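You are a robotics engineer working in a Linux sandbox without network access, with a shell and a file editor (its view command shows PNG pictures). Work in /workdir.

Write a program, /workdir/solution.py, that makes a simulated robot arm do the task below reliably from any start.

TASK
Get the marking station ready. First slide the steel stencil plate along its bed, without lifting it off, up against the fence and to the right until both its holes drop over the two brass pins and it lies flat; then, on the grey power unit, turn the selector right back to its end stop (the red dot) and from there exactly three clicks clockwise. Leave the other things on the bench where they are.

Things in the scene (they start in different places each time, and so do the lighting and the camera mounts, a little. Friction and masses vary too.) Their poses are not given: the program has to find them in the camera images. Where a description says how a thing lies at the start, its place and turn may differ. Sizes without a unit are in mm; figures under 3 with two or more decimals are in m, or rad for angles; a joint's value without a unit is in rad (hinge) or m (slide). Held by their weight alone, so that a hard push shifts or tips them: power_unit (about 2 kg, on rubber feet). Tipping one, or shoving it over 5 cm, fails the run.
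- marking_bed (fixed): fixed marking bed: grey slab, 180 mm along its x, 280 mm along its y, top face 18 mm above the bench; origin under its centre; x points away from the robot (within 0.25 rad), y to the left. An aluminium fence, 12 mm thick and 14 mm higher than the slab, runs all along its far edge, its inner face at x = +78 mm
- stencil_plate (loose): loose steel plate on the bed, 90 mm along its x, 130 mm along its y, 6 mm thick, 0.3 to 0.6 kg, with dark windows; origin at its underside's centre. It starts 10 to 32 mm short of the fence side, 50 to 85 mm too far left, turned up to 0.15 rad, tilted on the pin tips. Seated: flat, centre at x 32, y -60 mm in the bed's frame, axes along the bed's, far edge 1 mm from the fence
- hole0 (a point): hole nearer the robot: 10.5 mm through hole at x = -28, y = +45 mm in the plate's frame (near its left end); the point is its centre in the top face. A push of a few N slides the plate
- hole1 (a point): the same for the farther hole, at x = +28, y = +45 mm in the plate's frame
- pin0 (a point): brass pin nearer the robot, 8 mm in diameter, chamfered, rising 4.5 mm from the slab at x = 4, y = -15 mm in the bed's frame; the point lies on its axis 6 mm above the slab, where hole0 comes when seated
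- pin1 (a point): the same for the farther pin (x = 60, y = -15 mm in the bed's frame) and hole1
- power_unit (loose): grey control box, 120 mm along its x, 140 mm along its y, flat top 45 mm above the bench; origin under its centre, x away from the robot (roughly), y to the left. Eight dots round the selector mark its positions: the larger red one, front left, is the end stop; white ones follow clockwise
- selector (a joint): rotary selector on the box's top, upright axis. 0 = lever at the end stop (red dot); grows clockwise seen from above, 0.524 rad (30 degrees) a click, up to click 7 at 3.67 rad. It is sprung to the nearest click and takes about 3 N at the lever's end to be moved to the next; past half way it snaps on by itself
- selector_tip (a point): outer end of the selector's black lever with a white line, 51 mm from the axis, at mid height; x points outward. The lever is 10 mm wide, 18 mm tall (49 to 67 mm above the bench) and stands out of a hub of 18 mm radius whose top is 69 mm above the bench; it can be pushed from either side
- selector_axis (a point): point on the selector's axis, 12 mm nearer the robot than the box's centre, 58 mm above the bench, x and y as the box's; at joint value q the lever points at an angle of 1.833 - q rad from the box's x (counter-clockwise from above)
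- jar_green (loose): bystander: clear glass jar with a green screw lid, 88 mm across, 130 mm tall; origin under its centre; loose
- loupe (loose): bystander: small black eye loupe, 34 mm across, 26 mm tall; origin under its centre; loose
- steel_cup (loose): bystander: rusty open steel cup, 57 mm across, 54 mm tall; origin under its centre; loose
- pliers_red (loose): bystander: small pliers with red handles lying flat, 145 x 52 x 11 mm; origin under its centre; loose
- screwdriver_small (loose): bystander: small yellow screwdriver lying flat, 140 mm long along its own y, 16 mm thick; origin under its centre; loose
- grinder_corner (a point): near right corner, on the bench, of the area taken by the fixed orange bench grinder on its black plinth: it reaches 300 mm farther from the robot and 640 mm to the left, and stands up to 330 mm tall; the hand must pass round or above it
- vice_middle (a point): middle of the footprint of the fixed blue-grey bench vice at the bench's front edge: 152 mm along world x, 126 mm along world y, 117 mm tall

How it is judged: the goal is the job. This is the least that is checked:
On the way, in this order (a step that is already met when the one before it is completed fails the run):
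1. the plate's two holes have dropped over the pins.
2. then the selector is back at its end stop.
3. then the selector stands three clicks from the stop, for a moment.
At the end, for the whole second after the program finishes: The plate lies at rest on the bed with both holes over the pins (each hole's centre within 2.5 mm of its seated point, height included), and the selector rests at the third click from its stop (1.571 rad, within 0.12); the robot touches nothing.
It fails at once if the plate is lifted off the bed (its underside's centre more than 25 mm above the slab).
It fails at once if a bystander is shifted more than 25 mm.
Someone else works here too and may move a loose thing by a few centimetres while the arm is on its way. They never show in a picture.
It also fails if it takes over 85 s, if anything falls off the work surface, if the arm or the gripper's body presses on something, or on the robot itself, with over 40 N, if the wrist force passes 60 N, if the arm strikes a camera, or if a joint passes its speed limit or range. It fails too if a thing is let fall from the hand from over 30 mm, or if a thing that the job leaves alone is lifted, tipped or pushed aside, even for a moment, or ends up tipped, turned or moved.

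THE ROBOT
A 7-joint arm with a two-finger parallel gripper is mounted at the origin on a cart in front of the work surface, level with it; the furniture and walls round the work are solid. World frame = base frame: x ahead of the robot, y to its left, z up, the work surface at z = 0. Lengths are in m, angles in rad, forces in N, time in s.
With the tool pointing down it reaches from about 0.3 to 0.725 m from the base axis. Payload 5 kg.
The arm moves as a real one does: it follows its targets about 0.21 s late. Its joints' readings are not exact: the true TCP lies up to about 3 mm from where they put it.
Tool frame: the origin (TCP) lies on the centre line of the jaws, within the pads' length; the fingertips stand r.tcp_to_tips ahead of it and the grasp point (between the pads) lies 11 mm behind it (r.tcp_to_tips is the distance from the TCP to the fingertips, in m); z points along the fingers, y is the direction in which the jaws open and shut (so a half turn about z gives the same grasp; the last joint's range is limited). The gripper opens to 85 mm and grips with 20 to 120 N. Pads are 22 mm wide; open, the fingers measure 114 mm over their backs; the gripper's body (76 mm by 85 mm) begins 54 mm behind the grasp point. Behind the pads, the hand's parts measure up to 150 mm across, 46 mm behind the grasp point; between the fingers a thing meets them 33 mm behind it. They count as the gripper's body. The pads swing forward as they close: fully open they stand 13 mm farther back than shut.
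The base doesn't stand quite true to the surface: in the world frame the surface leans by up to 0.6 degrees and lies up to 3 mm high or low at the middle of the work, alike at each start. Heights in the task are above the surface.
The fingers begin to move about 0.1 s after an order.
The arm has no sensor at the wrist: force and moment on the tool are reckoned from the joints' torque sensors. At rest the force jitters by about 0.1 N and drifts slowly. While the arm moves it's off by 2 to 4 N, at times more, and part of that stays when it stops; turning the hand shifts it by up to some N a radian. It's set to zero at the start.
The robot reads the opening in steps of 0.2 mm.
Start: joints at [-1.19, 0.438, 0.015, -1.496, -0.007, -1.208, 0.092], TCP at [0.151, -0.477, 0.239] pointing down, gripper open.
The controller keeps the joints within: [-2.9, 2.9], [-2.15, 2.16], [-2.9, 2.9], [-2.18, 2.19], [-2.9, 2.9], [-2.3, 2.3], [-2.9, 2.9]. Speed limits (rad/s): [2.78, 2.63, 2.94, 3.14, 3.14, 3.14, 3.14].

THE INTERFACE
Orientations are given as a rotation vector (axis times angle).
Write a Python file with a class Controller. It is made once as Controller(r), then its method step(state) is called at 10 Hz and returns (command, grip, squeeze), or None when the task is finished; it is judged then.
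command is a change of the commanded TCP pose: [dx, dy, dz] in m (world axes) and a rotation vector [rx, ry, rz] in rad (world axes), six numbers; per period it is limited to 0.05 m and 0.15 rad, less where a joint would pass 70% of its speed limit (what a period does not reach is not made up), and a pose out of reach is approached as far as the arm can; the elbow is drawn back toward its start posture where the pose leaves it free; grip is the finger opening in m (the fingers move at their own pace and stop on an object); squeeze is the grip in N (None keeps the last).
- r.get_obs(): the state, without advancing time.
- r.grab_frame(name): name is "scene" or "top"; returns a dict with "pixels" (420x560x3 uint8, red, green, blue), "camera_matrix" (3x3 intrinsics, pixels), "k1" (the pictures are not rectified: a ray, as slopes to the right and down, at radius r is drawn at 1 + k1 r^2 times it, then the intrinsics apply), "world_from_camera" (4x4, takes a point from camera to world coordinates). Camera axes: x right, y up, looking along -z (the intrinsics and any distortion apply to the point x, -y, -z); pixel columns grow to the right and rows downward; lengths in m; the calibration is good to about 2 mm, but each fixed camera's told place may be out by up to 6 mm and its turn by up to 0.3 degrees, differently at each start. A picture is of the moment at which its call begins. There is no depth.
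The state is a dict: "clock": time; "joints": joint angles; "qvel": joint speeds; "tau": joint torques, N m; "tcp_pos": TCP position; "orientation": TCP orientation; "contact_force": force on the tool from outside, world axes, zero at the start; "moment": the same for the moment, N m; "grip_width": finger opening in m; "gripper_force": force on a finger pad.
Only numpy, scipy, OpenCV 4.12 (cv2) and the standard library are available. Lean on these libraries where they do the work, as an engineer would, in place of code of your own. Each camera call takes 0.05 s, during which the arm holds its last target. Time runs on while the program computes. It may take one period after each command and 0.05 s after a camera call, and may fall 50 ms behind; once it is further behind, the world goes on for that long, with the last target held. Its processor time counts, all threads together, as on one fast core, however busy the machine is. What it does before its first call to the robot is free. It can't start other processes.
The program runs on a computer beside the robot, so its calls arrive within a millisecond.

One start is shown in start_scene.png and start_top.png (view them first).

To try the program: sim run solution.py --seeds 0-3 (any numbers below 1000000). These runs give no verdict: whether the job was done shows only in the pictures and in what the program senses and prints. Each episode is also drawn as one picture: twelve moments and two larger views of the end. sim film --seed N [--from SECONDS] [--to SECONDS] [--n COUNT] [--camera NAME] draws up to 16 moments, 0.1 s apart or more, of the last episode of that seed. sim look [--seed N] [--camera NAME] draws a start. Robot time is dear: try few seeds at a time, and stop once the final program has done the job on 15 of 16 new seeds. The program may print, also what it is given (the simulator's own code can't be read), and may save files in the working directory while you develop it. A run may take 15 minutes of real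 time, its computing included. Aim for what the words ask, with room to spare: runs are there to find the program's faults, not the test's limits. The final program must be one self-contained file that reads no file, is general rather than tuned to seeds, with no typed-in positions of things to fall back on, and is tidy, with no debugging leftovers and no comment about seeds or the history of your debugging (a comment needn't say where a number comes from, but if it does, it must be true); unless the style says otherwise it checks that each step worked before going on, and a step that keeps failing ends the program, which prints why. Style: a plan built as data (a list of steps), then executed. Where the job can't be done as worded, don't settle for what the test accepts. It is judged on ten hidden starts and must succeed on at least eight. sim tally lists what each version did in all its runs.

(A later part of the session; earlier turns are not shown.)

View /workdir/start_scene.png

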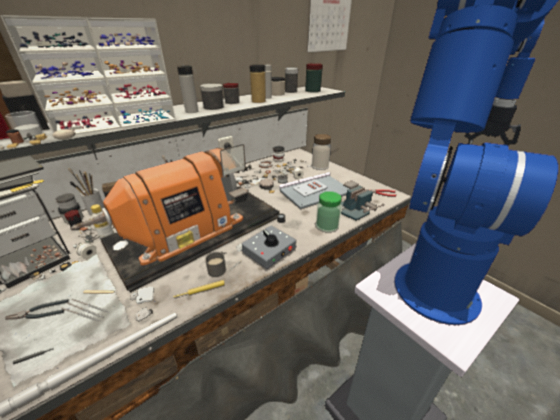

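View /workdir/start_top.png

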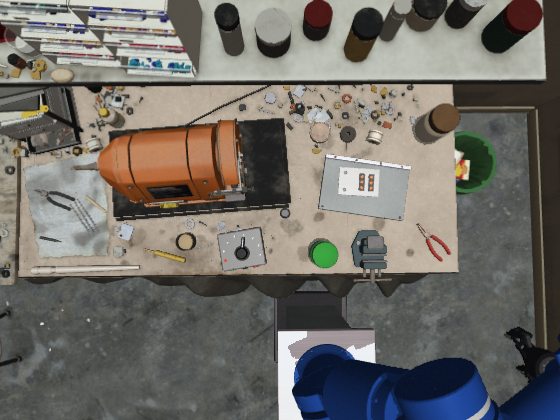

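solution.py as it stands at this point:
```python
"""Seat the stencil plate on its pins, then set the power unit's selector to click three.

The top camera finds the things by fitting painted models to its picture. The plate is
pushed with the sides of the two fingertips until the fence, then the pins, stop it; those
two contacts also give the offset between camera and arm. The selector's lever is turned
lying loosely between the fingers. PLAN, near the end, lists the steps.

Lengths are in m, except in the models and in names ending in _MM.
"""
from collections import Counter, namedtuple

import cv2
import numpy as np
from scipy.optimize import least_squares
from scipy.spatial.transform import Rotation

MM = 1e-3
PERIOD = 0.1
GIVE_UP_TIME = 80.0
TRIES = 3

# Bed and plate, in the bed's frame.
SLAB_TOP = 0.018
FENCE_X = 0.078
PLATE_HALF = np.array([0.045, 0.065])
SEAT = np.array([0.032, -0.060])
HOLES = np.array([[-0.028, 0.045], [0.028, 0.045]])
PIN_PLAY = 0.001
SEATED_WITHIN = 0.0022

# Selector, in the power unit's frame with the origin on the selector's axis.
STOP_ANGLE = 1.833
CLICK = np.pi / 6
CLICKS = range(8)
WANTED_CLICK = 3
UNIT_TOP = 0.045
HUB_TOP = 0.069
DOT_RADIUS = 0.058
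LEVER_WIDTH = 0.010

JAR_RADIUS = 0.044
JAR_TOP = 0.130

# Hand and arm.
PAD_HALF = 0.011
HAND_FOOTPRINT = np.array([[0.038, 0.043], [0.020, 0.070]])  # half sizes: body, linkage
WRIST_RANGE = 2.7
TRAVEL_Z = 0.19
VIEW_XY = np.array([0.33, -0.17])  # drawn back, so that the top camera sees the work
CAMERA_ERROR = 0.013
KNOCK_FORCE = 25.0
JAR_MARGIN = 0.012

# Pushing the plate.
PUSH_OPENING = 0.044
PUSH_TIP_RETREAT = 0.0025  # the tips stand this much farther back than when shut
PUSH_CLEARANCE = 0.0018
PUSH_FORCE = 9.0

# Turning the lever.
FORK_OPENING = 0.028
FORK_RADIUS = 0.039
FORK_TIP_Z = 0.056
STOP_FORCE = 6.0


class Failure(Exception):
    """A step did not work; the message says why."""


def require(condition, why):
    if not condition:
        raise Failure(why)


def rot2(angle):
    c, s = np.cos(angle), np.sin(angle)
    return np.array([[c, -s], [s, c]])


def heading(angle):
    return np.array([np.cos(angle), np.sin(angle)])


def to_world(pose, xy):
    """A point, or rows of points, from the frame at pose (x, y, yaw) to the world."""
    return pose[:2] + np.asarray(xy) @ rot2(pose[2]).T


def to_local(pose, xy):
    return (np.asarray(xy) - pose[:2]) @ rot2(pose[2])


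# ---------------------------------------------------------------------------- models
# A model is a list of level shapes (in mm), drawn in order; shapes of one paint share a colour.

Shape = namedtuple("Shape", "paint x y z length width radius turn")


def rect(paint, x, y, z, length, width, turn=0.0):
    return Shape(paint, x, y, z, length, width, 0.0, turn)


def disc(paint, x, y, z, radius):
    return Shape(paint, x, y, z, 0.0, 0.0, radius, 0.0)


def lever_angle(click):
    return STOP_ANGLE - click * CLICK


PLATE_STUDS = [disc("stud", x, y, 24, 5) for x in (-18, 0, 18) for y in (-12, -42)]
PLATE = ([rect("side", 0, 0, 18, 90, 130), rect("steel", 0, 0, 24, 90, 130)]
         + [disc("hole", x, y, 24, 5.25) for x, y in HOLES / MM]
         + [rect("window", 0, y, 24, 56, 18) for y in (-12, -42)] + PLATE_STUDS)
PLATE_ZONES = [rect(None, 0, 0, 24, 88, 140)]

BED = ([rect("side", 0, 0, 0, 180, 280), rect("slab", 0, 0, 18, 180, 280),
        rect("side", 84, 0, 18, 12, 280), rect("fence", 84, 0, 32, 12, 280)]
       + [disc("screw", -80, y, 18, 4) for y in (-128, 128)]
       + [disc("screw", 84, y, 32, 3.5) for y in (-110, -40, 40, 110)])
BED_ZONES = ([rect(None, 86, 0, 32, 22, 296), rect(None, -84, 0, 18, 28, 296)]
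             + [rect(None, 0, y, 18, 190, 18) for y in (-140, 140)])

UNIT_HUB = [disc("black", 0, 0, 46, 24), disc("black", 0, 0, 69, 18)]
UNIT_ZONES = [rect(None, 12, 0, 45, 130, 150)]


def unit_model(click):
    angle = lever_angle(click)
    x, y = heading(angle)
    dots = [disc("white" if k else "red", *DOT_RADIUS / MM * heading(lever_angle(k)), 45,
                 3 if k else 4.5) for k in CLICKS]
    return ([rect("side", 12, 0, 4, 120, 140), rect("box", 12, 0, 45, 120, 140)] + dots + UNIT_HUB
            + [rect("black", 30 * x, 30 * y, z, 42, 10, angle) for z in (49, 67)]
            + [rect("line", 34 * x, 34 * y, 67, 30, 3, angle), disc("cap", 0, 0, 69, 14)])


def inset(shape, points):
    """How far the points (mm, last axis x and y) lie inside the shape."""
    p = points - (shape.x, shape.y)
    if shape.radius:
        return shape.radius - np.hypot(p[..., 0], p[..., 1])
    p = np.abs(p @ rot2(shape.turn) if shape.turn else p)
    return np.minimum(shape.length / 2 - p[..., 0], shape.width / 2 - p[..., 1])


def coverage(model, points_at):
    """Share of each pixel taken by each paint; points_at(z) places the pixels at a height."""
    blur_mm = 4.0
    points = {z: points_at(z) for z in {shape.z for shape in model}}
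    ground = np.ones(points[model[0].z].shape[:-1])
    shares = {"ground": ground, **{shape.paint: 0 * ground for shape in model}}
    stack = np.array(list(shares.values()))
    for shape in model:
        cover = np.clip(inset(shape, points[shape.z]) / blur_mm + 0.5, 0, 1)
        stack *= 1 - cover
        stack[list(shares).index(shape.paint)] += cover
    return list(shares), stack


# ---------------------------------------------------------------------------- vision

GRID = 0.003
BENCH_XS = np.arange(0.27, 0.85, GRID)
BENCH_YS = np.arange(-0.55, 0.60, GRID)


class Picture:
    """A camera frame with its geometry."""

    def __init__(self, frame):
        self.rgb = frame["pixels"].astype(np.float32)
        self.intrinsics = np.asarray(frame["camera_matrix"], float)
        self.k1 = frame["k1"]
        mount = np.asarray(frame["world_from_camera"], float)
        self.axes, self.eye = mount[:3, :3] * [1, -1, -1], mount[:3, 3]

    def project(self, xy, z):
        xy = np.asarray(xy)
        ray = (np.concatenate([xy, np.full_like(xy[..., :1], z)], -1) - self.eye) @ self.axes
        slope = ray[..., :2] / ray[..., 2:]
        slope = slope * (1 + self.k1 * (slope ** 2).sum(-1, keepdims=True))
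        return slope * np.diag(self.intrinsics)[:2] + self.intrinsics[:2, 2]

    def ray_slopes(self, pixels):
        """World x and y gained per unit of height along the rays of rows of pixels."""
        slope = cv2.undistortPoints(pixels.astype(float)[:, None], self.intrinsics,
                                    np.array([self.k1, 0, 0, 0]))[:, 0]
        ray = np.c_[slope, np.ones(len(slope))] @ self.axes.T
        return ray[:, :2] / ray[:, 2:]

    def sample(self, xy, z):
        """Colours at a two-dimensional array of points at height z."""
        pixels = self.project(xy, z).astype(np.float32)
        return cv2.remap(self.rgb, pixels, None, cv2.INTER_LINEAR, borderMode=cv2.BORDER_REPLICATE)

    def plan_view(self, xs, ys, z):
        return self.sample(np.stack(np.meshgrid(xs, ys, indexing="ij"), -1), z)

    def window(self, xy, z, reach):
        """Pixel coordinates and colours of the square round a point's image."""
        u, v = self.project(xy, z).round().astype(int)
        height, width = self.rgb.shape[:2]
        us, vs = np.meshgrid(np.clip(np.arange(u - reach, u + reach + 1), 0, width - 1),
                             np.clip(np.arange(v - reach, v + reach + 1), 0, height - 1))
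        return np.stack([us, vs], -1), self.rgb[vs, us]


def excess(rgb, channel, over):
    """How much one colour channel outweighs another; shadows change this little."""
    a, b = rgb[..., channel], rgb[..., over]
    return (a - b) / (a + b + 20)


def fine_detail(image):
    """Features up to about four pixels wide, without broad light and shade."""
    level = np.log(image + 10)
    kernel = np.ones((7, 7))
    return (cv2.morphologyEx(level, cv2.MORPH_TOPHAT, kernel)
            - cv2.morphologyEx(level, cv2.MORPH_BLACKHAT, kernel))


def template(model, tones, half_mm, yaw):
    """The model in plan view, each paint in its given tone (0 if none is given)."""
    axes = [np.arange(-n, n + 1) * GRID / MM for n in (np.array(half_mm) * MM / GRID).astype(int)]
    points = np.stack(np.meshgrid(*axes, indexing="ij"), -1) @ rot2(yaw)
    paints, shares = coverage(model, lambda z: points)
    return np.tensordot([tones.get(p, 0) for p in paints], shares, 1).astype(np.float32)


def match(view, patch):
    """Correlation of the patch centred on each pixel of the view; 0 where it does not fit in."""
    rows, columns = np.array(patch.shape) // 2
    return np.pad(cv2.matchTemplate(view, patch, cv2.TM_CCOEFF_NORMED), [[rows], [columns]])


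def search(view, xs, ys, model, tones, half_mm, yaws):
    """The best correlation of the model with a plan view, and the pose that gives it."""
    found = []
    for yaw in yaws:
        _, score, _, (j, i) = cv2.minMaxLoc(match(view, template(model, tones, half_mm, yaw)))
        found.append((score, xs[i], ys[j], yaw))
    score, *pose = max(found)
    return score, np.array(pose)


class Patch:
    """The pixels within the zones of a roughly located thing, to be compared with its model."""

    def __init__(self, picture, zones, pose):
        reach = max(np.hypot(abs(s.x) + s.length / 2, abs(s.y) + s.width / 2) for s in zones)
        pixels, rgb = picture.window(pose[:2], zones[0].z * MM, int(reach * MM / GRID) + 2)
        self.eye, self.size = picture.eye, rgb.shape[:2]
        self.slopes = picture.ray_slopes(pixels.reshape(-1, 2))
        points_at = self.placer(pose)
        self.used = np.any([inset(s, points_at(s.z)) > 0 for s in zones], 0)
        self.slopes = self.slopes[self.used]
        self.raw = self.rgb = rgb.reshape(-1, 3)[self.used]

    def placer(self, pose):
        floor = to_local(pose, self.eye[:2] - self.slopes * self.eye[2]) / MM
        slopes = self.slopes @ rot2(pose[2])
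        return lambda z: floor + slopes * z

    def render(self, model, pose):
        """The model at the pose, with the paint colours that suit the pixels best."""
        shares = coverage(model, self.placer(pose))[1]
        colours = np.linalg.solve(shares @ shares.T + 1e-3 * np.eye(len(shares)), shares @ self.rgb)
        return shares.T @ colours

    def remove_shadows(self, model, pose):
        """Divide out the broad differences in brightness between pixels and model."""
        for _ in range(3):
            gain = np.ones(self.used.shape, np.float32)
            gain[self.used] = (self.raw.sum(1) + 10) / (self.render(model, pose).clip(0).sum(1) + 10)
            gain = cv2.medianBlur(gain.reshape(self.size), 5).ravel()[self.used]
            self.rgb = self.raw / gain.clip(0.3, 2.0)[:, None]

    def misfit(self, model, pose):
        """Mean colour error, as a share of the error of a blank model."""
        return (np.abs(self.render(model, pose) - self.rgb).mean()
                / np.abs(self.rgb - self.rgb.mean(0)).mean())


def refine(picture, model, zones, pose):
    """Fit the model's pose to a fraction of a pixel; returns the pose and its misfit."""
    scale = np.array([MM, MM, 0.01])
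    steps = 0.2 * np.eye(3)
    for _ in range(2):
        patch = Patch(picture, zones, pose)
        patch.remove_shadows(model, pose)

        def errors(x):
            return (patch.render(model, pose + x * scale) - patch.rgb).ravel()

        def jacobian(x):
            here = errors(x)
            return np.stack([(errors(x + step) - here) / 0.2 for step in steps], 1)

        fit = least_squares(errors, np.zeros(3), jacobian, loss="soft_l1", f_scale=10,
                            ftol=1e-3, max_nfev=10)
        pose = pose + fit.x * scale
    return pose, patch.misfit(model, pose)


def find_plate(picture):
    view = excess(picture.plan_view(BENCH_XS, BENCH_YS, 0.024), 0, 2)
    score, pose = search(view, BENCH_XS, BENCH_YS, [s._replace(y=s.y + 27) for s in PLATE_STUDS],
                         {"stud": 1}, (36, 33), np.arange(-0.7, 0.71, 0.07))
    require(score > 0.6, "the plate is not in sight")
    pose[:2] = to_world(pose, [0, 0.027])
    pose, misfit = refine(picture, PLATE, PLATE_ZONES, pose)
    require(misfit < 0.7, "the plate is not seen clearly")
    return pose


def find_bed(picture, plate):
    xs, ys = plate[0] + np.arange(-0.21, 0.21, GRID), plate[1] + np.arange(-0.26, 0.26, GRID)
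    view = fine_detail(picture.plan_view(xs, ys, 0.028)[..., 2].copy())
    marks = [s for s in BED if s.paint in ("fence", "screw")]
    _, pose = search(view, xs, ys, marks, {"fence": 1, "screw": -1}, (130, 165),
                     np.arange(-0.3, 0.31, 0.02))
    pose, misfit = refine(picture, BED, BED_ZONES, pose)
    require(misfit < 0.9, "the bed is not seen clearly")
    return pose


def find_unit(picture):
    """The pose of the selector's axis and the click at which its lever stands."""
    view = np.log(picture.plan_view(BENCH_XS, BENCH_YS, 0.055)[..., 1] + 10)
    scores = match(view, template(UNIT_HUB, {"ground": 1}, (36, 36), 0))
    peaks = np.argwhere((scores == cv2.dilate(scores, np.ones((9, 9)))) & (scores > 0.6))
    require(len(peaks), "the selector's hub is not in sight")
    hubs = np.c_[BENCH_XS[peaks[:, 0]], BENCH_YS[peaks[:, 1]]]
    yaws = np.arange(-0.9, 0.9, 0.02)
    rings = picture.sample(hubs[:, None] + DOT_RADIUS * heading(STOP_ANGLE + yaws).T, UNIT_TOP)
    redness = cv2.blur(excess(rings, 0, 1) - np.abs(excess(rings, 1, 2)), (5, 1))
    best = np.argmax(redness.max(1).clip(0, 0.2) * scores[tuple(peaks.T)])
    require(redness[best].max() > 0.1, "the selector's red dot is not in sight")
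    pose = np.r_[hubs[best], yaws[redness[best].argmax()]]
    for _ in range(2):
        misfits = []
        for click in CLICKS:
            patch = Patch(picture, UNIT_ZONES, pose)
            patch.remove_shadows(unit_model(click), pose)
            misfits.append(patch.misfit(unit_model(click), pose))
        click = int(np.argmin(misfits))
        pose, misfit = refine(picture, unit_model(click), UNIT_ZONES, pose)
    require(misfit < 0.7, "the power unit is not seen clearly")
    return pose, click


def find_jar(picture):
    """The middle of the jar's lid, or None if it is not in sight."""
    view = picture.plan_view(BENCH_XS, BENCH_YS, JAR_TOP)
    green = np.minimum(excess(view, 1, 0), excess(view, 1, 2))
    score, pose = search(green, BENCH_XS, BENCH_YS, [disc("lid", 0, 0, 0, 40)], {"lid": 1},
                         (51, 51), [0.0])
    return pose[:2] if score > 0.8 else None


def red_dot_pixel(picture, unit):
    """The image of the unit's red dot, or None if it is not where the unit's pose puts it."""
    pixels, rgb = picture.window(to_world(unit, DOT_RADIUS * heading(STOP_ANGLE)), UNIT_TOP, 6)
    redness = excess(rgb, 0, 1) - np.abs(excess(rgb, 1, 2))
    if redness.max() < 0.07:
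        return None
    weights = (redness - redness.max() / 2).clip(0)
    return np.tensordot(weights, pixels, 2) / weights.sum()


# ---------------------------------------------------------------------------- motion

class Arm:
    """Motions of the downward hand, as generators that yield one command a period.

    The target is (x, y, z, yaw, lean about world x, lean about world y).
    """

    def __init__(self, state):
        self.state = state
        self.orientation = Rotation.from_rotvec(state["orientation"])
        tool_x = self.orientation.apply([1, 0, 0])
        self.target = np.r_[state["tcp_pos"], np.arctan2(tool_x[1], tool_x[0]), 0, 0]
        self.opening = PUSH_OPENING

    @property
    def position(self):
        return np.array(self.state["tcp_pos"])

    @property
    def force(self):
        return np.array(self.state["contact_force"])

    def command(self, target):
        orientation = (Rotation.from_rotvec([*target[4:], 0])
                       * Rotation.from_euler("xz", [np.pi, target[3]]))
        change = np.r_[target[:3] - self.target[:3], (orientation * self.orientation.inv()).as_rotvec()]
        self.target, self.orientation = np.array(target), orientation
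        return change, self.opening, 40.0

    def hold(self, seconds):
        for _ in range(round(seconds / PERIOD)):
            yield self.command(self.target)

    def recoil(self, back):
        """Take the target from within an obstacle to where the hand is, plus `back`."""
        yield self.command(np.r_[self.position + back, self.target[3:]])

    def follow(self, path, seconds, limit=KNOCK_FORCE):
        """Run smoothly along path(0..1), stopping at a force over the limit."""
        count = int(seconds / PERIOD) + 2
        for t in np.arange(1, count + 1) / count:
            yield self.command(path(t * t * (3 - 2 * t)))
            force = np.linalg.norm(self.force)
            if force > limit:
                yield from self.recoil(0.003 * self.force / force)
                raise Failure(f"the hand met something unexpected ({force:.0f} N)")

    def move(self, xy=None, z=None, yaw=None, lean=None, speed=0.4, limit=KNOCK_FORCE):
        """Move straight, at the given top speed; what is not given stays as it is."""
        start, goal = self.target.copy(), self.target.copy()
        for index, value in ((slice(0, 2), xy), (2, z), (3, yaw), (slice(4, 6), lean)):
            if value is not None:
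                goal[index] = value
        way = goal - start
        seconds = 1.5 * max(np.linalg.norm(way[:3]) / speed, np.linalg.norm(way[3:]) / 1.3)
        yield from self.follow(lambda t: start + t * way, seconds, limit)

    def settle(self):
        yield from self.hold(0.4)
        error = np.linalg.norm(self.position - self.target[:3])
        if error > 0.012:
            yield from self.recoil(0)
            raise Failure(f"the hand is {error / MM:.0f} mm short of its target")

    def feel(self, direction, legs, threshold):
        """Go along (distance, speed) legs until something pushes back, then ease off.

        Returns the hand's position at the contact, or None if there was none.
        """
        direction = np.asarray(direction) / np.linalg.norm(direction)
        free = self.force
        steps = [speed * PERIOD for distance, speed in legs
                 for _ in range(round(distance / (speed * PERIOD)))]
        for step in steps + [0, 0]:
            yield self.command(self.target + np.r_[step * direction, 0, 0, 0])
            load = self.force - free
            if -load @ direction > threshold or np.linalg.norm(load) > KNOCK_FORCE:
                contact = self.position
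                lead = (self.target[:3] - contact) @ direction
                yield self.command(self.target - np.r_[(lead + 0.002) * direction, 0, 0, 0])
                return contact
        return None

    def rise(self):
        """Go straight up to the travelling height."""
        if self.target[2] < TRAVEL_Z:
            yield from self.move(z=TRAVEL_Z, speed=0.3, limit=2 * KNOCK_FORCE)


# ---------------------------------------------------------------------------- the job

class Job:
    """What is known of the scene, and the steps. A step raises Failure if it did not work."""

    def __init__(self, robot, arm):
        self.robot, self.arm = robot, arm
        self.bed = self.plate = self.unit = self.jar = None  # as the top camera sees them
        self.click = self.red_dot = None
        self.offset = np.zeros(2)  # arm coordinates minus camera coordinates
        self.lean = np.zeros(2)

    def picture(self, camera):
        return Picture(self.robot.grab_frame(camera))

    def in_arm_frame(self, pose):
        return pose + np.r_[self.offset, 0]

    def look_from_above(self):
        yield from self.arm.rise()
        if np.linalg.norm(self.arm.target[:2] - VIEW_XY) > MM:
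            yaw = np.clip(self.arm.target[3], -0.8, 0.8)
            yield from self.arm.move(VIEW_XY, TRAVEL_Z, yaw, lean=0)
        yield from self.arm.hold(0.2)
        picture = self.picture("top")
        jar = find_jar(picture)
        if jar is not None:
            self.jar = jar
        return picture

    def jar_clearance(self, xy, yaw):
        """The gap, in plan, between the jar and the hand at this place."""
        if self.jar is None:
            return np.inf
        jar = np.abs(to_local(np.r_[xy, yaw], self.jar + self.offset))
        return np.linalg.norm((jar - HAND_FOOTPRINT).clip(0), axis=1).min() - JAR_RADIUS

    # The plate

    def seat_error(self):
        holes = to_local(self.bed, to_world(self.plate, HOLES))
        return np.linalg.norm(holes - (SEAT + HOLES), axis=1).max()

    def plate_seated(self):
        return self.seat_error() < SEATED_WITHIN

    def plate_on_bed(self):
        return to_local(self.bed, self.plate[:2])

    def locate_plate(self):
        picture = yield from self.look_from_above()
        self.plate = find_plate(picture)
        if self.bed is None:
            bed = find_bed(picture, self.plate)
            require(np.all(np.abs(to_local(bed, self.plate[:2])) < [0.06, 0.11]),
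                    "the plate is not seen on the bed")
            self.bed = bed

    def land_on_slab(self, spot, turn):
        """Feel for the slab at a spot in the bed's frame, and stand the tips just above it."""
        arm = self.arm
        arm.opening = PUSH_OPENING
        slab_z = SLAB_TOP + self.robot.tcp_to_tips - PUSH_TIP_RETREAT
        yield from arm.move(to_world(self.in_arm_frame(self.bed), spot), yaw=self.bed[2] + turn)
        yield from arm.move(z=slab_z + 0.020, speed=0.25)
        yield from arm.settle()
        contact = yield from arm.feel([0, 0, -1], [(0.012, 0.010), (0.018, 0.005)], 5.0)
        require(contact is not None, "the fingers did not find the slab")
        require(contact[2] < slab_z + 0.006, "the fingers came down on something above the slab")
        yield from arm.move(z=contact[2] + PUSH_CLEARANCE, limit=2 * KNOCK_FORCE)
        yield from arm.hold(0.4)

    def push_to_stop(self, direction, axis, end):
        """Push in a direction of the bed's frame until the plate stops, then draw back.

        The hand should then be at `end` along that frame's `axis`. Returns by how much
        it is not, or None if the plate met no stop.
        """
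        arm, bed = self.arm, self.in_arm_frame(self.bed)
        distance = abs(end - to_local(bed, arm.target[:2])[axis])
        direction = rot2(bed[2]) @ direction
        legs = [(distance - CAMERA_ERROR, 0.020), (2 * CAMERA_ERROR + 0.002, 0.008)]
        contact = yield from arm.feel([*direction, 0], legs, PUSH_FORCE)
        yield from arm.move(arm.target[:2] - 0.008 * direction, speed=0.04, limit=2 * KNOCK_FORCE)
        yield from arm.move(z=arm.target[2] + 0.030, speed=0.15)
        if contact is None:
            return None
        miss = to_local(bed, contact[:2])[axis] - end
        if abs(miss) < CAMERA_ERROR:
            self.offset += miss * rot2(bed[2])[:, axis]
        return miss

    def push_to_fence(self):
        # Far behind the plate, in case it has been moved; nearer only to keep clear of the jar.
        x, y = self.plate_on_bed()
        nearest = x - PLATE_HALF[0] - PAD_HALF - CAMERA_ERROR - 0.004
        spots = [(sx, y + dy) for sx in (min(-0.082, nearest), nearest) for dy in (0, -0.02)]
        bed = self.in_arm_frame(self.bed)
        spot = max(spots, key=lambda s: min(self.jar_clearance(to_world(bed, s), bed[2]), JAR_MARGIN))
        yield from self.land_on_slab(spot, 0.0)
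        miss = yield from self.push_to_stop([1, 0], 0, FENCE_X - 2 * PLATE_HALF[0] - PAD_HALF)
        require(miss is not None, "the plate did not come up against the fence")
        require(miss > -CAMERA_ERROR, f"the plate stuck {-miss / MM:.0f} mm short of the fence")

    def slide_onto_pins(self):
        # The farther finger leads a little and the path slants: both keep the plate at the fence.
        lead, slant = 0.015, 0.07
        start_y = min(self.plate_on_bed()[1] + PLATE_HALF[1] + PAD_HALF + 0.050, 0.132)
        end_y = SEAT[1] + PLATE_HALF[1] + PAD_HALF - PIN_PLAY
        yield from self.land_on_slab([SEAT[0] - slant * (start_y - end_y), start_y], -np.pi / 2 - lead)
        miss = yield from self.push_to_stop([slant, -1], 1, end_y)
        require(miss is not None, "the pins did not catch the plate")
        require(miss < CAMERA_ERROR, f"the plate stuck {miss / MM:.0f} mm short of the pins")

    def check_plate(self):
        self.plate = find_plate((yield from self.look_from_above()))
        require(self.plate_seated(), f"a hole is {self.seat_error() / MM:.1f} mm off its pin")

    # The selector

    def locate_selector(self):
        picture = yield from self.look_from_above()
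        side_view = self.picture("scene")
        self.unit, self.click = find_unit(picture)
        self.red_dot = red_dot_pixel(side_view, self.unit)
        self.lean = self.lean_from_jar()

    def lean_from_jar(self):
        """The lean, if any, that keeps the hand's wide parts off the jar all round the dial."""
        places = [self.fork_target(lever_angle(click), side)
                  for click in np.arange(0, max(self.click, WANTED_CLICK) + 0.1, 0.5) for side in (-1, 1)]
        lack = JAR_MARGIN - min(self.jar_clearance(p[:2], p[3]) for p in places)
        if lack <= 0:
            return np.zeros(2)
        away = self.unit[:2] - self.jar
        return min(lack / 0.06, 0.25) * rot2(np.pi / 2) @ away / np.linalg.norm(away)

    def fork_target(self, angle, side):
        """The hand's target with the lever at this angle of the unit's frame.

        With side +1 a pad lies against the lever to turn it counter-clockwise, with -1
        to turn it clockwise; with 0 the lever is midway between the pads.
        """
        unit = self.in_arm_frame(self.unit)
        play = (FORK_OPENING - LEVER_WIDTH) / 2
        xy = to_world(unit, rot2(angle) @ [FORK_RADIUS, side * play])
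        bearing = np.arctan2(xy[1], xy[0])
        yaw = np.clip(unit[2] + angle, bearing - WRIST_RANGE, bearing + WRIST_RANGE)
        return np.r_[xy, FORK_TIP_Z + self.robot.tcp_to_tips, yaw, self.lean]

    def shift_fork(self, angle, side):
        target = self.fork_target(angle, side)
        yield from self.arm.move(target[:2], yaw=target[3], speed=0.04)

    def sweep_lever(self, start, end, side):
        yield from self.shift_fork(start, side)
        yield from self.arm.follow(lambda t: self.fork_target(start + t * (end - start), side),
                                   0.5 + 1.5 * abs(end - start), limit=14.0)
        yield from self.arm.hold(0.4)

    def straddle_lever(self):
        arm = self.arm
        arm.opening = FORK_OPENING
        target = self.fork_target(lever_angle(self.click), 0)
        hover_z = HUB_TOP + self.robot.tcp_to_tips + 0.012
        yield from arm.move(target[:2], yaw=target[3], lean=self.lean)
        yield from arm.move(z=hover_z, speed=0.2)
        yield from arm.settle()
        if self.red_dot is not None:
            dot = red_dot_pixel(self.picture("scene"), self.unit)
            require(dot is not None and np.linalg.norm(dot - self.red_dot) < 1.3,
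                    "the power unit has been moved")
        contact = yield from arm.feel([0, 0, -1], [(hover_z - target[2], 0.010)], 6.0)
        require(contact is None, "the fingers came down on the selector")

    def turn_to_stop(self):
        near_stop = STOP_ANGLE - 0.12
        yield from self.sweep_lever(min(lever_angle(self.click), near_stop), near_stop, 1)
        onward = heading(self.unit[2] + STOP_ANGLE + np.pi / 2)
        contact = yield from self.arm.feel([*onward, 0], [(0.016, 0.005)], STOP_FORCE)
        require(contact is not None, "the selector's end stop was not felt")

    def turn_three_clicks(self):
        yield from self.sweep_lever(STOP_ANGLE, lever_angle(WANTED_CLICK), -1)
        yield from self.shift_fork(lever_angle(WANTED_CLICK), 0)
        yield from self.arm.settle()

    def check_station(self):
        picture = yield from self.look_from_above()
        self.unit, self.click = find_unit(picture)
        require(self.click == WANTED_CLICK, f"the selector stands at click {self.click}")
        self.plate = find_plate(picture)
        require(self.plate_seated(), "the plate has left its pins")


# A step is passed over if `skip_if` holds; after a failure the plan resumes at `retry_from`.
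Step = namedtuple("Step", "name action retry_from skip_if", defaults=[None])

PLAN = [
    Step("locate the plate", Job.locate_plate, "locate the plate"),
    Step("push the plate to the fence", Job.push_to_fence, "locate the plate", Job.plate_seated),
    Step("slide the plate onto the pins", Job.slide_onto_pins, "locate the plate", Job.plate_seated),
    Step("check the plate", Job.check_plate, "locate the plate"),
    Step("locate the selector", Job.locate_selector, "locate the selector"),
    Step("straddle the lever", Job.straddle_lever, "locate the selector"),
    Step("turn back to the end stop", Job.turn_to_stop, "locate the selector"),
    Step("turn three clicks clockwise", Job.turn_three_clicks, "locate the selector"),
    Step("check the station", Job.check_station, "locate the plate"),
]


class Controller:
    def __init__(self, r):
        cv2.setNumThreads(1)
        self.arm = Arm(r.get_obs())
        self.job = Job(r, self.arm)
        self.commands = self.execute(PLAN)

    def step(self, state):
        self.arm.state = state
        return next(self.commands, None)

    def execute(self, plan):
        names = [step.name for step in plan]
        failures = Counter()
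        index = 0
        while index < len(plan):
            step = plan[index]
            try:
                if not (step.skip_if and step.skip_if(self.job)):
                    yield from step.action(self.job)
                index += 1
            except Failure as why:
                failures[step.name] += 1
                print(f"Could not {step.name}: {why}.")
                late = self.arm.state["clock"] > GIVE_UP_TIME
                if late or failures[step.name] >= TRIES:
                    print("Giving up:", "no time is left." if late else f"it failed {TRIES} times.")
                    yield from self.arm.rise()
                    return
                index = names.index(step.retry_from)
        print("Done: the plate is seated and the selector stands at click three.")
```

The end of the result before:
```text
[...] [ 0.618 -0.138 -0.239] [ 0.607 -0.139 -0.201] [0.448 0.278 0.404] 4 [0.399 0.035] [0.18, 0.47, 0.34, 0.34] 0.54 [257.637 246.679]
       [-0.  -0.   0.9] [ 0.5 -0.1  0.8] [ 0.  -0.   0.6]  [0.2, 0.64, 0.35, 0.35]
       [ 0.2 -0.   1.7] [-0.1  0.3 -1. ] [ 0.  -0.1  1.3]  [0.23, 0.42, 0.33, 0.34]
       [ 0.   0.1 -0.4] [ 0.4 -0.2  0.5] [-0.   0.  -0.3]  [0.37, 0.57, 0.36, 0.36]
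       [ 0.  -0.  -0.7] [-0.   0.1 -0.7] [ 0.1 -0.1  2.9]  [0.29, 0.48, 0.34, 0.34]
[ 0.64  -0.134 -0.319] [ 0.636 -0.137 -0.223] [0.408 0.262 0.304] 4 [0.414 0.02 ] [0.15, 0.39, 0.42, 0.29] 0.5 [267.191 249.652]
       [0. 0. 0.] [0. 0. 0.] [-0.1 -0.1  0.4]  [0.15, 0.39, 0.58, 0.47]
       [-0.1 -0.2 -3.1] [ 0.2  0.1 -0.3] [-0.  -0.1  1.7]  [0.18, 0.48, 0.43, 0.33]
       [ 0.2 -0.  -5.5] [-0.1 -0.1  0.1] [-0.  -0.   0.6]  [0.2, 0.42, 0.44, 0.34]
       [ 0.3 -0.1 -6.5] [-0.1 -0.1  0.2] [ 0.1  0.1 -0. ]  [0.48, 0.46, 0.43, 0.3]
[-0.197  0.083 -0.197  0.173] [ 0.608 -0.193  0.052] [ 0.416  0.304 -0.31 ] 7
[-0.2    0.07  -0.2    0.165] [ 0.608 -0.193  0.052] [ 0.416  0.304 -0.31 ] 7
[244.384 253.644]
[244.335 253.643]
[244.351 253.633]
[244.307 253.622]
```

```bash
cd /workdir; sed -i 's/SEATED_WITHIN = 0.0022/SEATED_WITHIN = 0.002/' solution.py
cat > tail.py <<'E'

import pickle, glob
np.set_printoptions(precision=1,suppress=True,linewidth=200)
_C=Controller
LOG=[];PICS=[];TAG=['']
def _wrap(step):
    def act(job):
        TAG[0]=step.name;t0=job.arm.state['clock'];n=len(LOG)
        try: yield from step.action(job)
        finally:
            pk=max([np.linalg.norm(s['contact_force']) for _,_,s in LOG[n:]]+[0])
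            x=''
            if 'plate' in step.name and ('locate' in step.name or 'check' in step.name) or 'station' in step.name:
                x+=f' plate {job.plate_on_bed()*1e3} {job.plate[2]-job.bed[2]:.3f} err {job.seat_error()*1e3:.1f}'
            if 'selector' in step.name or 'station' in step.name: x+=f' unit {job.unit*1e3} click {job.click} jar {job.jar*1e3} lean {job.lean*1e3}'
            if 'push' in step.name or 'slide' in step.name: x+=f' offset {job.offset*1e3} {NOTE}'
            if 'stop' in step.name: x+=f' {NOTE} stopres {(to_local(job.in_arm_frame(job.unit),LAST[0][:2])@rot2(STOP_ANGLE)-[FORK_RADIUS,(FORK_OPENING-LEVER_WIDTH)/2])*1e3 if LAST[0] is not None else None}'
            NOTE.clear()
            print(f'{job.arm.state["clock"]:5.1f} {step.name}: peak {pk:.0f}{x}')
    return step._replace(action=act)
PLAN=[_wrap(s) for s in PLAN]
NOTE=[];LAST=[None]
_feel=Arm.feel
def feel(self,d,l,t):
    c=yield from _feel(self,d,l,t);LAST[0]=c
    if d[2] and c is not None: NOTE.append(round(float(c[2])*1e3,1))
    return c
Arm.feel=feel
_pic=Job.picture
def pic(self,c):
    f=self.robot.grab_frame(c);PICS.append((self.arm.state['clock'],c,f));return Picture(f)
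Job.picture=pic
class Controller(_C):
    def __init__(s,r):
        p=Picture(r.grab_frame('top'));pl=find_plate(p);b=find_bed(p,pl);u,k=find_unit(p)
        s.name='log/r%03d.pkl'%len(glob.glob('log/r*.pkl'))
        print(s.name,'start bed',b*1e3,'plate',to_local(b,pl[:2])*1e3,'unit',u*1e3,k,'jar',find_jar(p)*1e3)
        super().__init__(r)
    def step(s,st):
        LOG.append((TAG[0],s.arm.target.copy(),st));c=super().step(st)
        if c is None: pickle.dump((LOG,PICS),open(s.name,'wb'))
        return c
E
cat solution.py tail.py > dev.py; time sim run dev.py --seeds 0-2
```

```text
seed 0: stopped at 85.00 s: out of time (85.0 s, 0.7 s of it while the program computed)
  peaks (forces smoothed over 0.04 s; joint_speed as a share of its limit): {'wrist_N': 34.68, 'joint_speed': 0.39}
  printed:
    log/r000.pkl start bed [ 610.2 -235.4   97.5] plate [ 2.4 -7.6] unit [432.8 275.9 178.2] 1 jar [393.  53.]
      2.0 locate the plate: peak 4 plate [ 2.4 -7.6] 0.141 err 66.6
     13.5 push the plate to the fence: peak 51 offset [0. 0.] [22.5]
    Could not push the plate to the fence: the hand met something unexpected (51 N).
     15.8 locate the plate: peak 9 plate [ 33.6 -14.3] -0.009 err 46.0
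     27.9 push the plate to the fence: peak 28 offset [-1.  -0.1] [22.4]
     41.8 slide the plate onto the pins: peak 40 offset [-1.3  2.3] [21.5]
     44.1 check the plate: peak 4 plate [ 31.4 -59.5] -0.006 err 0.7
     44.3 locate the selector: peak 4 unit [432.9 275.9 178. ] click 1 jar [393.  53.] lean [0. 0.]
     51.4 straddle the lever: peak 11
     56.0 turn back to the end stop: peak 14 [] stopres [0.6 5.2]
     57.1 turn three clicks clockwise: peak 14
    Could not turn three clicks clockwise: the hand met something unexpected (14 N).
     60.1 locate the selector: peak 10 unit [432.8 275.8 178.9] click 0 jar [393.  53.] lean [0. 0.]
     66.4 straddle the lever: peak 11
     70.2 turn back to the end stop: peak 11 [] stopres [0.5 5.1]
     71.3 turn three clicks clockwise: peak 15
    Could not turn three clicks clockwise: the hand met something unexpected (15 N).
     74.3 locate the selector: peak 11 unit [432.6 275.8 180.4] click 0 jar [393.  53.] lean [0. 0.]
     80.5 straddle the lever: peak 10
     84.3 turn back to the end stop: peak 10 [] stopres [0.5 5.2]
     85.0 turn three clicks clockwise: peak 11
seed 1: stopped at 22.66 s: the force at the wrist passed 60 N (22.66 s, 0.41 s of it while the program computed)
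  peaks (forces smoothed over 0.04 s; joint_speed as a share of its limit): {'wrist_N': 60.32, 'joint_speed': 0.39}
  printed:
    log/r000.pkl start bed [ 654.6 -129.   237.2] plate [15.5  4.3] unit [407.9 180.6  23. ] 5 jar [429.  29.]
      2.0 locate the plate: peak 4 plate [15.5  4.4] -0.091 err 67.8
     15.0 push the plate to the fence: peak 20 offset [3.7 0.9] [21.9]
     22.6 slide the plate onto the pins: peak 60 offset [3.7 0.9] [21.0]
seed 2: ran (41.15 s, 0.35 s of it while the program computed)
  peaks (forces smoothed over 0.04 s; joint_speed as a share of its limit): {'wrist_N': 37.99, 'joint_speed': 0.28}
  printed:
    log/r000.pkl start bed [ 601.5 -130.4 -100.3] plate [ 1.4 17.4] unit [418.8 317.3 501.8] 6 jar [420.  56.]
      2.0 locate the plate: peak 3 plate [ 1.4 17.4] 0.048 err 85.3
     12.9 push the plate to the fence: peak 61 offset [0. 0.] [21.8]
    Could not push the plate to the fence: the hand met something unexpected (61 N).
     15.2 locate the plate: peak 5 plate [33.5 14.7] 0.003 err 74.8
     25.9 push the plate to the fence: peak 52 offset [0. 0.] [21.7]
    Could not push the plate to the fence: the hand met something unexpected (52 N).
     28.2 locate the plate: peak 8 plate [33.5 14.7] 0.003 err 74.8
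     38.9 push the plate to the fence: peak 52 offset [0. 0.] [21.7]
    Could not push the plate to the fence: the hand met something unexpected (52 N).
    Giving up: it failed 3 times.
seed 0 drawn, picture: /workdir/pics/film_16_0.png
seed 1 drawn, picture: /workdir/pics/film_16_1.png
seed 2 drawn, picture: /workdir/pics/film_16_2.png
3 run

real	3m22.591s
user	0m0.041s
sys	0m0.014s
```

```bash
cd /workdir; cat > tr.py <<'E'
import pickle,numpy as np,sys
np.set_printoptions(precision=1,suppress=True,linewidth=200)
L,P=pickle.load(open(sys.argv[1],'rb'))
for t,c,s in L:
  if float(sys.argv[2])<=s['clock']<=float(sys.argv[3]): print(t[:6],round(s['clock'],1),c[:3]*1e3,s['tcp_pos']*1e3,s['contact_force'])
E
python3 tr.py log/r000.pkl 5 13.5; python3 tr.py log/r000.pkl 23.5 26.3
```

View /workdir/pics/film_16_1.png

```text
push t 5.0 [ 521.7 -104.8   38.5] [ 521.2 -105.1   40.8] [ 0.3  0.9 -0.4]
push t 5.2 [ 521.7 -104.8   37.5] [ 521.3 -105.1   39.8] [0.4 0.2 0. ]
push t 5.2 [ 521.7 -104.8   36.5] [ 521.5 -105.1   38.9] [-0.4  0.2  0.4]
push t 5.3 [ 521.7 -104.8   35.5] [ 521.6 -105.1   37.9] [-1.2  0.6  1. ]
push t 5.5 [ 521.7 -104.8   34.5] [ 521.7 -105.1   36.9] [-1.   1.2  0.5]
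push t 5.5 [ 521.7 -104.8   33.5] [ 521.7 -105.2   36. ] [-1.   0.6  0.7]
push t 5.7 [ 521.7 -104.8   32.5] [ 521.7 -105.2   35. ] [-0.5  0.9  0.7]
push t 5.8 [ 521.7 -104.8   31.5] [ 521.7 -105.2   34. ] [-0.4 -0.   0.7]
push t 5.8 [ 521.7 -104.8   31. ] [ 521.7 -105.2   33. ] [-0.3  0.2  1.3]
push t 6.0 [ 521.7 -104.8   30.5] [ 521.7 -105.2   32.2] [-0.4  1.1  0.8]
push t 6.0 [ 521.7 -104.8   30. ] [ 521.7 -105.2   31.5] [-0.6  1.3  0.6]
push t 6.2 [ 521.7 -104.8   29.5] [ 521.7 -105.2   31. ] [0.1 1.4 0.5]
push t 6.2 [ 521.7 -104.8   29. ] [ 521.8 -105.2   30.6] [1.  0.8 0.4]
push t 6.3 [ 521.7 -104.8   28.5] [ 521.8 -105.2   30. ] [ 1.1 -0.5 -0.1]
push t 6.5 [ 521.7 -104.8   28. ] [ 521.8 -105.2   29.5] [-0.   0.3 -0. ]
push t 6.5 [ 521.7 -104.8   27.5] [ 521.8 -105.2   29. ] [-0.5 -0.2 -0.1]
push t 6.7 [ 521.7 -104.8   27. ] [ 521.8 -105.2   28.5] [-0.7  0.8  0.1]
push t 6.8 [ 521.7 -104.8   26.5] [ 521.8 -105.2   28. ] [ 0.5  0.6 -0.5]
push t 6.8 [ 521.7 -104.8   26. ] [ 521.8 -105.2   27.5] [ 0.8  0.4 -0.1]
push t 7.0 [ 521.7 -104.8   25.5] [ 521.8 -105.2   27. ] [0.2 1.1 0.1]
push t 7.0 [ 521.7 -104.8   25. ] [ 521.8 -105.2   26.5] [-0.2  0.5  0.6]
push t 7.2 [ 521.7 -104.8   24.5] [ 521.8 -105.2   26. ] [-0.2  0.9  0.5]
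push t 7.2 [ 521.7 -104.8   24. ] [ 521.8 -105.2   25.5] [-1.7  0.8  0.8]
push t 7.3 [ 521.7 -104.8   23.5] [ 521.7 -105.2   25. ] [-1.4  1.6  0.3]
push t 7.5 [ 521.7 -104.8   23. ] [ 521.7 -105.2   24.5] [-0.8  1.6  0.1]
push t 7.5 [ 521.7 -104.8   22.5] [ 521.8 -105.2   24. ] [-1.5  0.8  0.2]
push t 7.7 [ 521.7 -104.8   22. ] [ 521.8 -105.2   23.5] [-1.3  0.7 -0.3]
push t 7.8 [ 521.7 -104.8   21.5] [ 521.7 -105.1   23. ] [-0.3  0.5 -0.7]
push t 7.8 [ 521.7 -104.8   21. ] [ 521.8 -105.2   22.5] [-0.8  1.1 -0.7]
push t 8.0 [ 521.7 -104.8   20.5] [ 521.7 -105.2   22. ] [-0.6  0.  -0.1]
push t 8.1 [ 521.7 -104.8   20. ] [ 521.8 -105.2   21.8] [-6.   3.6 20.5]
push t 8.2 [ 521.7 -104.8   23.8] [ 521.8 -105.2   21.8] [-5.8  3.7 18.8]
push t 8.2 [ 521.7 -104.8   23.7] [ 521.8 -105.2   21.8] [-2.6  0.7  2.1]
push t 8.3 [ 521.7 -104.8   23.6] [ 522.3 -105.1   22.1] [-0.2  0.3 -0.2]
push t 8.4 [ 521.7 -104.8   23.6] [ 522.7 -105.2   22.4] [ 1.2  0.3 -0.3]
push t 8.6 [ 521.7 -104.8   23.6] [ 522.8 -105.2   22.6] [ 0.6 -0.2 -0.5]
push t 8.7 [ 521.7 -104.8   23.6] [ 522.9 -105.2   22.7] [ 1.2 -0.6 -0. ]
push t 8.8 [ 521.7 -104.8   23.6] [ 522.  -105.2   22.9] [ 0.3 -0.1 -1.3]
push t 8.8 [ 523.7 -105.    23.6] [ 521.8 -105.1   23.1] [ 0.5 -0.1 -0.4]
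push t 8.9 [ 525.7 -105.2   23.6] [ 522.6 -105.3   23.8] [ 0.6  0.9 -1.8]
push t 9.1 [ 527.7 -105.4   23.6] [ 524.9 -105.6   25.2] [-0.3  0.6 -0.2]
push t 9.2 [ 529.7 -105.6   23.6] [ 527.6 -106.    26.7] [-0.3 -0.9 -0.6]
push t 9.2 [ 531.6 -105.8   23.6] [ 529.4 -106.3   26.7] [ 0.1 -0.  -1.3]
push t 9.3 [ 533.6 -106.    23.6] [ 530.4 -106.4   25.5] [-0.1  0.8  0.6]
push t 9.4 [ 535.6 -106.2   23.6] [ 531.6 -106.6   24.5] [-0.9 -0.5  0.9]
push t 9.6 [ 537.6 -106.4   23.6] [ 533.3 -106.9   24.2] [-1.5 -0.3  0.5]
push t 9.7 [ 539.6 -106.6   23.6] [ 535.3 -107.2   24.3] [0.3 0.6 1.4]
push t 9.8 [ 541.6 -106.8   23.6] [ 537.2 -107.5   24.5] [-0.4  1.2  0.6]
push t 9.8 [ 543.6 -107.    23.6] [ 539.1 -108.2   24.6] [-0.7  0.6 -0.8]
push t 9.9 [ 545.6 -107.2   23.6] [ 541.5 -107.2   24.4] [-0.4  0.9 -0.8]
push t 10.1 [ 547.6 -107.4   23.6] [ 543.7 -106.1   24.1] [-1.   1.7  0.6]
push t 10.2 [ 549.6 -107.6   23.6] [ 545.7 -105.9   24. ] [-1.5  0.5 -0.6]
push t 10.2 [ 551.5 -107.8   23.6] [ 547.7 -106.9   24.1] [-1.5  0.1 -0.5]
push t 10.3 [ 553.5 -108.    23.6] [ 549.6 -107.7   24.1] [-1.1  1.4 -0.4]
push t 10.4 [ 555.5 -108.2   23.6] [ 551.6 -108.2   24.1] [-0.9  0.9  0.2]
push t 10.6 [ 557.5 -108.4   23.6] [ 553.6 -108.4   24.1] [-1.7  0.1  0.6]
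push t 10.7 [ 559.5 -108.6   23.6] [ 555.6 -108.6   24.1] [-0.3  1.3  0.5]
push t 10.8 [ 561.5 -108.8   23.6] [ 557.6 -108.8   24.1] [-0.3  0.2 -0.1]
push t 10.8 [ 563.5 -109.    23.6] [ 559.6 -109.    24.1] [-1.8 -0.5  0.1]
push t 10.9 [ 565.5 -109.2   23.6] [ 561.6 -109.2   24.1] [-0.4 -0.3 -0.9]
push t 11.1 [ 567.5 -109.4   23.6] [ 563.6 -109.4   24.1] [-0.8  0.5  0. ]
push t 11.2 [ 568.3 -109.5   23.6] [ 565.5 -109.6   24.1] [-1.   1.9  0.4]
push t 11.2 [ 569.1 -109.6   23.6] [ 567.1 -109.7   24. ] [-2.1  0.9  1.8]
push t 11.3 [ 569.9 -109.7   23.6] [ 568.1 -109.8   24. ] [-1.5  0.5  1.5]
push t 11.4 [ 570.6 -109.7   23.6] [ 569.  -109.9   24.1] [-2.3  0.1  0.4]
push t 11.6 [ 571.4 -109.8   23.6] [ 569.8 -110.    24.1] [-1.7 -0.  -0.7]
push t 11.7 [ 572.2 -109.9   23.6] [ 570.7 -110.1   24.1] [-1.2  0.5 -1.1]
push t 11.8 [ 573.  -110.    23.6] [ 571.5 -110.2   24.1] [-0.2  0.4 -0.1]
push t 11.8 [ 573.8 -110.1   23.6] [ 572.3 -110.2   24.1] [ 0.2  0.6 -0. ]
push t 11.9 [ 574.6 -110.1   23.6] [ 573.1 -110.3   24.1] [-0.3  0.6  0.5]
push t 12.1 [ 575.4 -110.2   23.6] [ 573.9 -110.4   24.1] [ 0.4  0.2 -0.2]
push t 12.2 [ 576.2 -110.3   23.6] [ 574.7 -110.5   24.1] [-0.5  1.2 -1. ]
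push t 12.2 [ 577.  -110.4   23.6] [ 575.4 -110.5   24.1] [-1.9  1.6 -0.7]
push t 12.3 [ 577.8 -110.5   23.6] [ 575.5 -110.6   24. ] [-5.1  1.8  3. ]
push t 12.4 [ 578.6 -110.5   23.6] [ 575.6 -110.6   23.9] [-9.1  2.9  6. ]
push t 12.6 [ 573.6 -110.    23.6] [ 575.6 -110.6   23.8] [-11.7   2.9   9.1]
push t 12.7 [ 572.4 -109.9   23.6] [ 575.6 -110.6   23.8] [-11.8   2.8   9. ]
push t 12.8 [ 569.6 -109.6   23.6] [ 574.5 -110.4   23.1] [ 0.1  0.8 -0.5]
push t 12.8 [ 566.9 -109.4   23.6] [ 573.5 -110.1   21.5] [ 4.2 -0.2 60.6]
push t 12.9 [ 573.7 -110.1   24.5] [ 571.3 -109.6   21.7] [ 8.3 -0.2  8.2]
locate 13.1 [ 573.7 -110.1   29.1] [ 570.6 -109.6   21.7] [3.6 0.5 3.8]
locate 13.2 [ 573.7 -110.1   41.7] [ 570.5 -109.6   22.1] [-0.3  0.6 -0.2]
locate 13.2 [ 573.7 -110.1   60.2] [ 570.  -109.8   28.2] [-0.   0.9 -0.2]
locate 13.3 [ 573.7 -110.1   82.7] [ 571.5 -110.1   42.6] [ 0.3 -0.2 -1.4]
locate 13.4 [ 573.7 -110.1  107.2] [ 573.  -110.8   62.6] [-1.   0.9 -0.5]
push t 23.5 [ 555.3 -110.9   23.5] [ 551.3 -110.9   24. ] [-1.3 -0.6  0.9]
push t 23.6 [ 557.2 -111.1   23.5] [ 553.4 -111.1   24. ] [-0.6  0.5 -0.1]
push t 23.7 [ 559.2 -111.3   23.5] [ 555.4 -111.2   24. ] [-0.8  0.7  0.3]
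push t 23.8 [ 561.2 -111.5   23.5] [ 557.3 -111.5   24. ] [-1.3 -0.6  1. ]
push t 23.9 [ 563.2 -111.7   23.5] [ 559.3 -111.7   24. ] [-0.2  1.1  1.7]
push t 24.0 [ 565.2 -111.9   23.5] [ 561.3 -111.9   24. ] [ 0.2  1.7 -0.2]
push t 24.1 [ 567.2 -112.1   23.5] [ 563.3 -112.1   24. ] [-0.3  0.7  0.8]
push t 24.2 [ 568.  -112.2   23.5] [ 565.3 -112.3   24. ] [ 0.8  0.6 -0.1]
push t 24.3 [ 568.8 -112.3   23.5] [ 566.8 -112.4   23.9] [-0.3 -0.2  0.1]
push t 24.4 [ 569.6 -112.4   23.5] [ 567.8 -112.5   23.9] [-0.  -0.5 -0.4]
push t 24.5 [ 570.4 -112.4   23.5] [ 568.7 -112.6   24. ] [ 0.1  0.4 -0.5]
push t 24.6 [ 571.2 -112.5   23.5] [ 569.6 -112.7   24.1] [0.3 0.3 0.7]
push t 24.7 [ 572.  -112.6   23.5] [ 570.5 -112.8   24.1] [ 0.  -0.6  0.1]
push t 24.8 [ 572.8 -112.7   23.5] [ 571.2 -112.9   24.1] [-0.8 -0.6  0.2]
push t 24.9 [ 573.6 -112.8   23.5] [ 572.  -113.    24.1] [ 0.4 -0.8  0.9]
push t 25.0 [ 574.4 -112.8   23.5] [ 572.8 -113.    24. ] [ 0.4 -0.3  0.1]
push t 25.1 [ 575.2 -112.9   23.5] [ 573.6 -113.1   24. ] [ 0.   0.9 -0.4]
push t 25.2 [ 576.  -113.    23.5] [ 574.4 -113.2   24. ] [ 0.2  0.6 -1.6]
push t 25.3 [ 576.7 -113.1   23.5] [ 575.2 -113.2   24. ] [-2.2  1.2 -1.7]
push t 25.4 [ 577.5 -113.2   23.5] [ 575.2 -113.3   23.9] [-5.8  1.7  2.1]
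push t 25.5 [ 573.3 -112.7   23.5] [ 575.3 -113.3   23.8] [-9.7  2.4  6.5]
push t 25.6 [ 572.  -112.6   23.5] [ 575.3 -113.3   23.8] [-9.4  2.2  6.9]
push t 25.7 [ 569.3 -112.3   23.5] [ 574.4 -113.2   23.4] [-0.2 -0.  -0.5]
push t 25.8 [ 566.5 -112.    23.5] [ 572.4 -112.8   21.5] [ 5.7  2.1 51.8]
push t 25.9 [ 572.7 -112.7   24.5] [ 570.7 -112.4   21.7] [ 6.3 -0.4  4.4]
locate 26.0 [ 572.7 -112.7   29.1] [ 569.8 -112.3   21.7] [ 5.5 -0.3  5.5]
locate 26.1 [ 572.7 -112.7   41.7] [ 569.6 -112.2   21.9] [ 1.9 -0.4 -0.4]
locate 26.2 [ 572.7 -112.7   60.2] [ 568.  -112.5   27.4] [-0.6  0.2 -1.8]
locate 26.3 [ 572.7 -112.7   82.7] [ 569.7 -113.4   41.9] [-0.9  0.2 -2.3]
```

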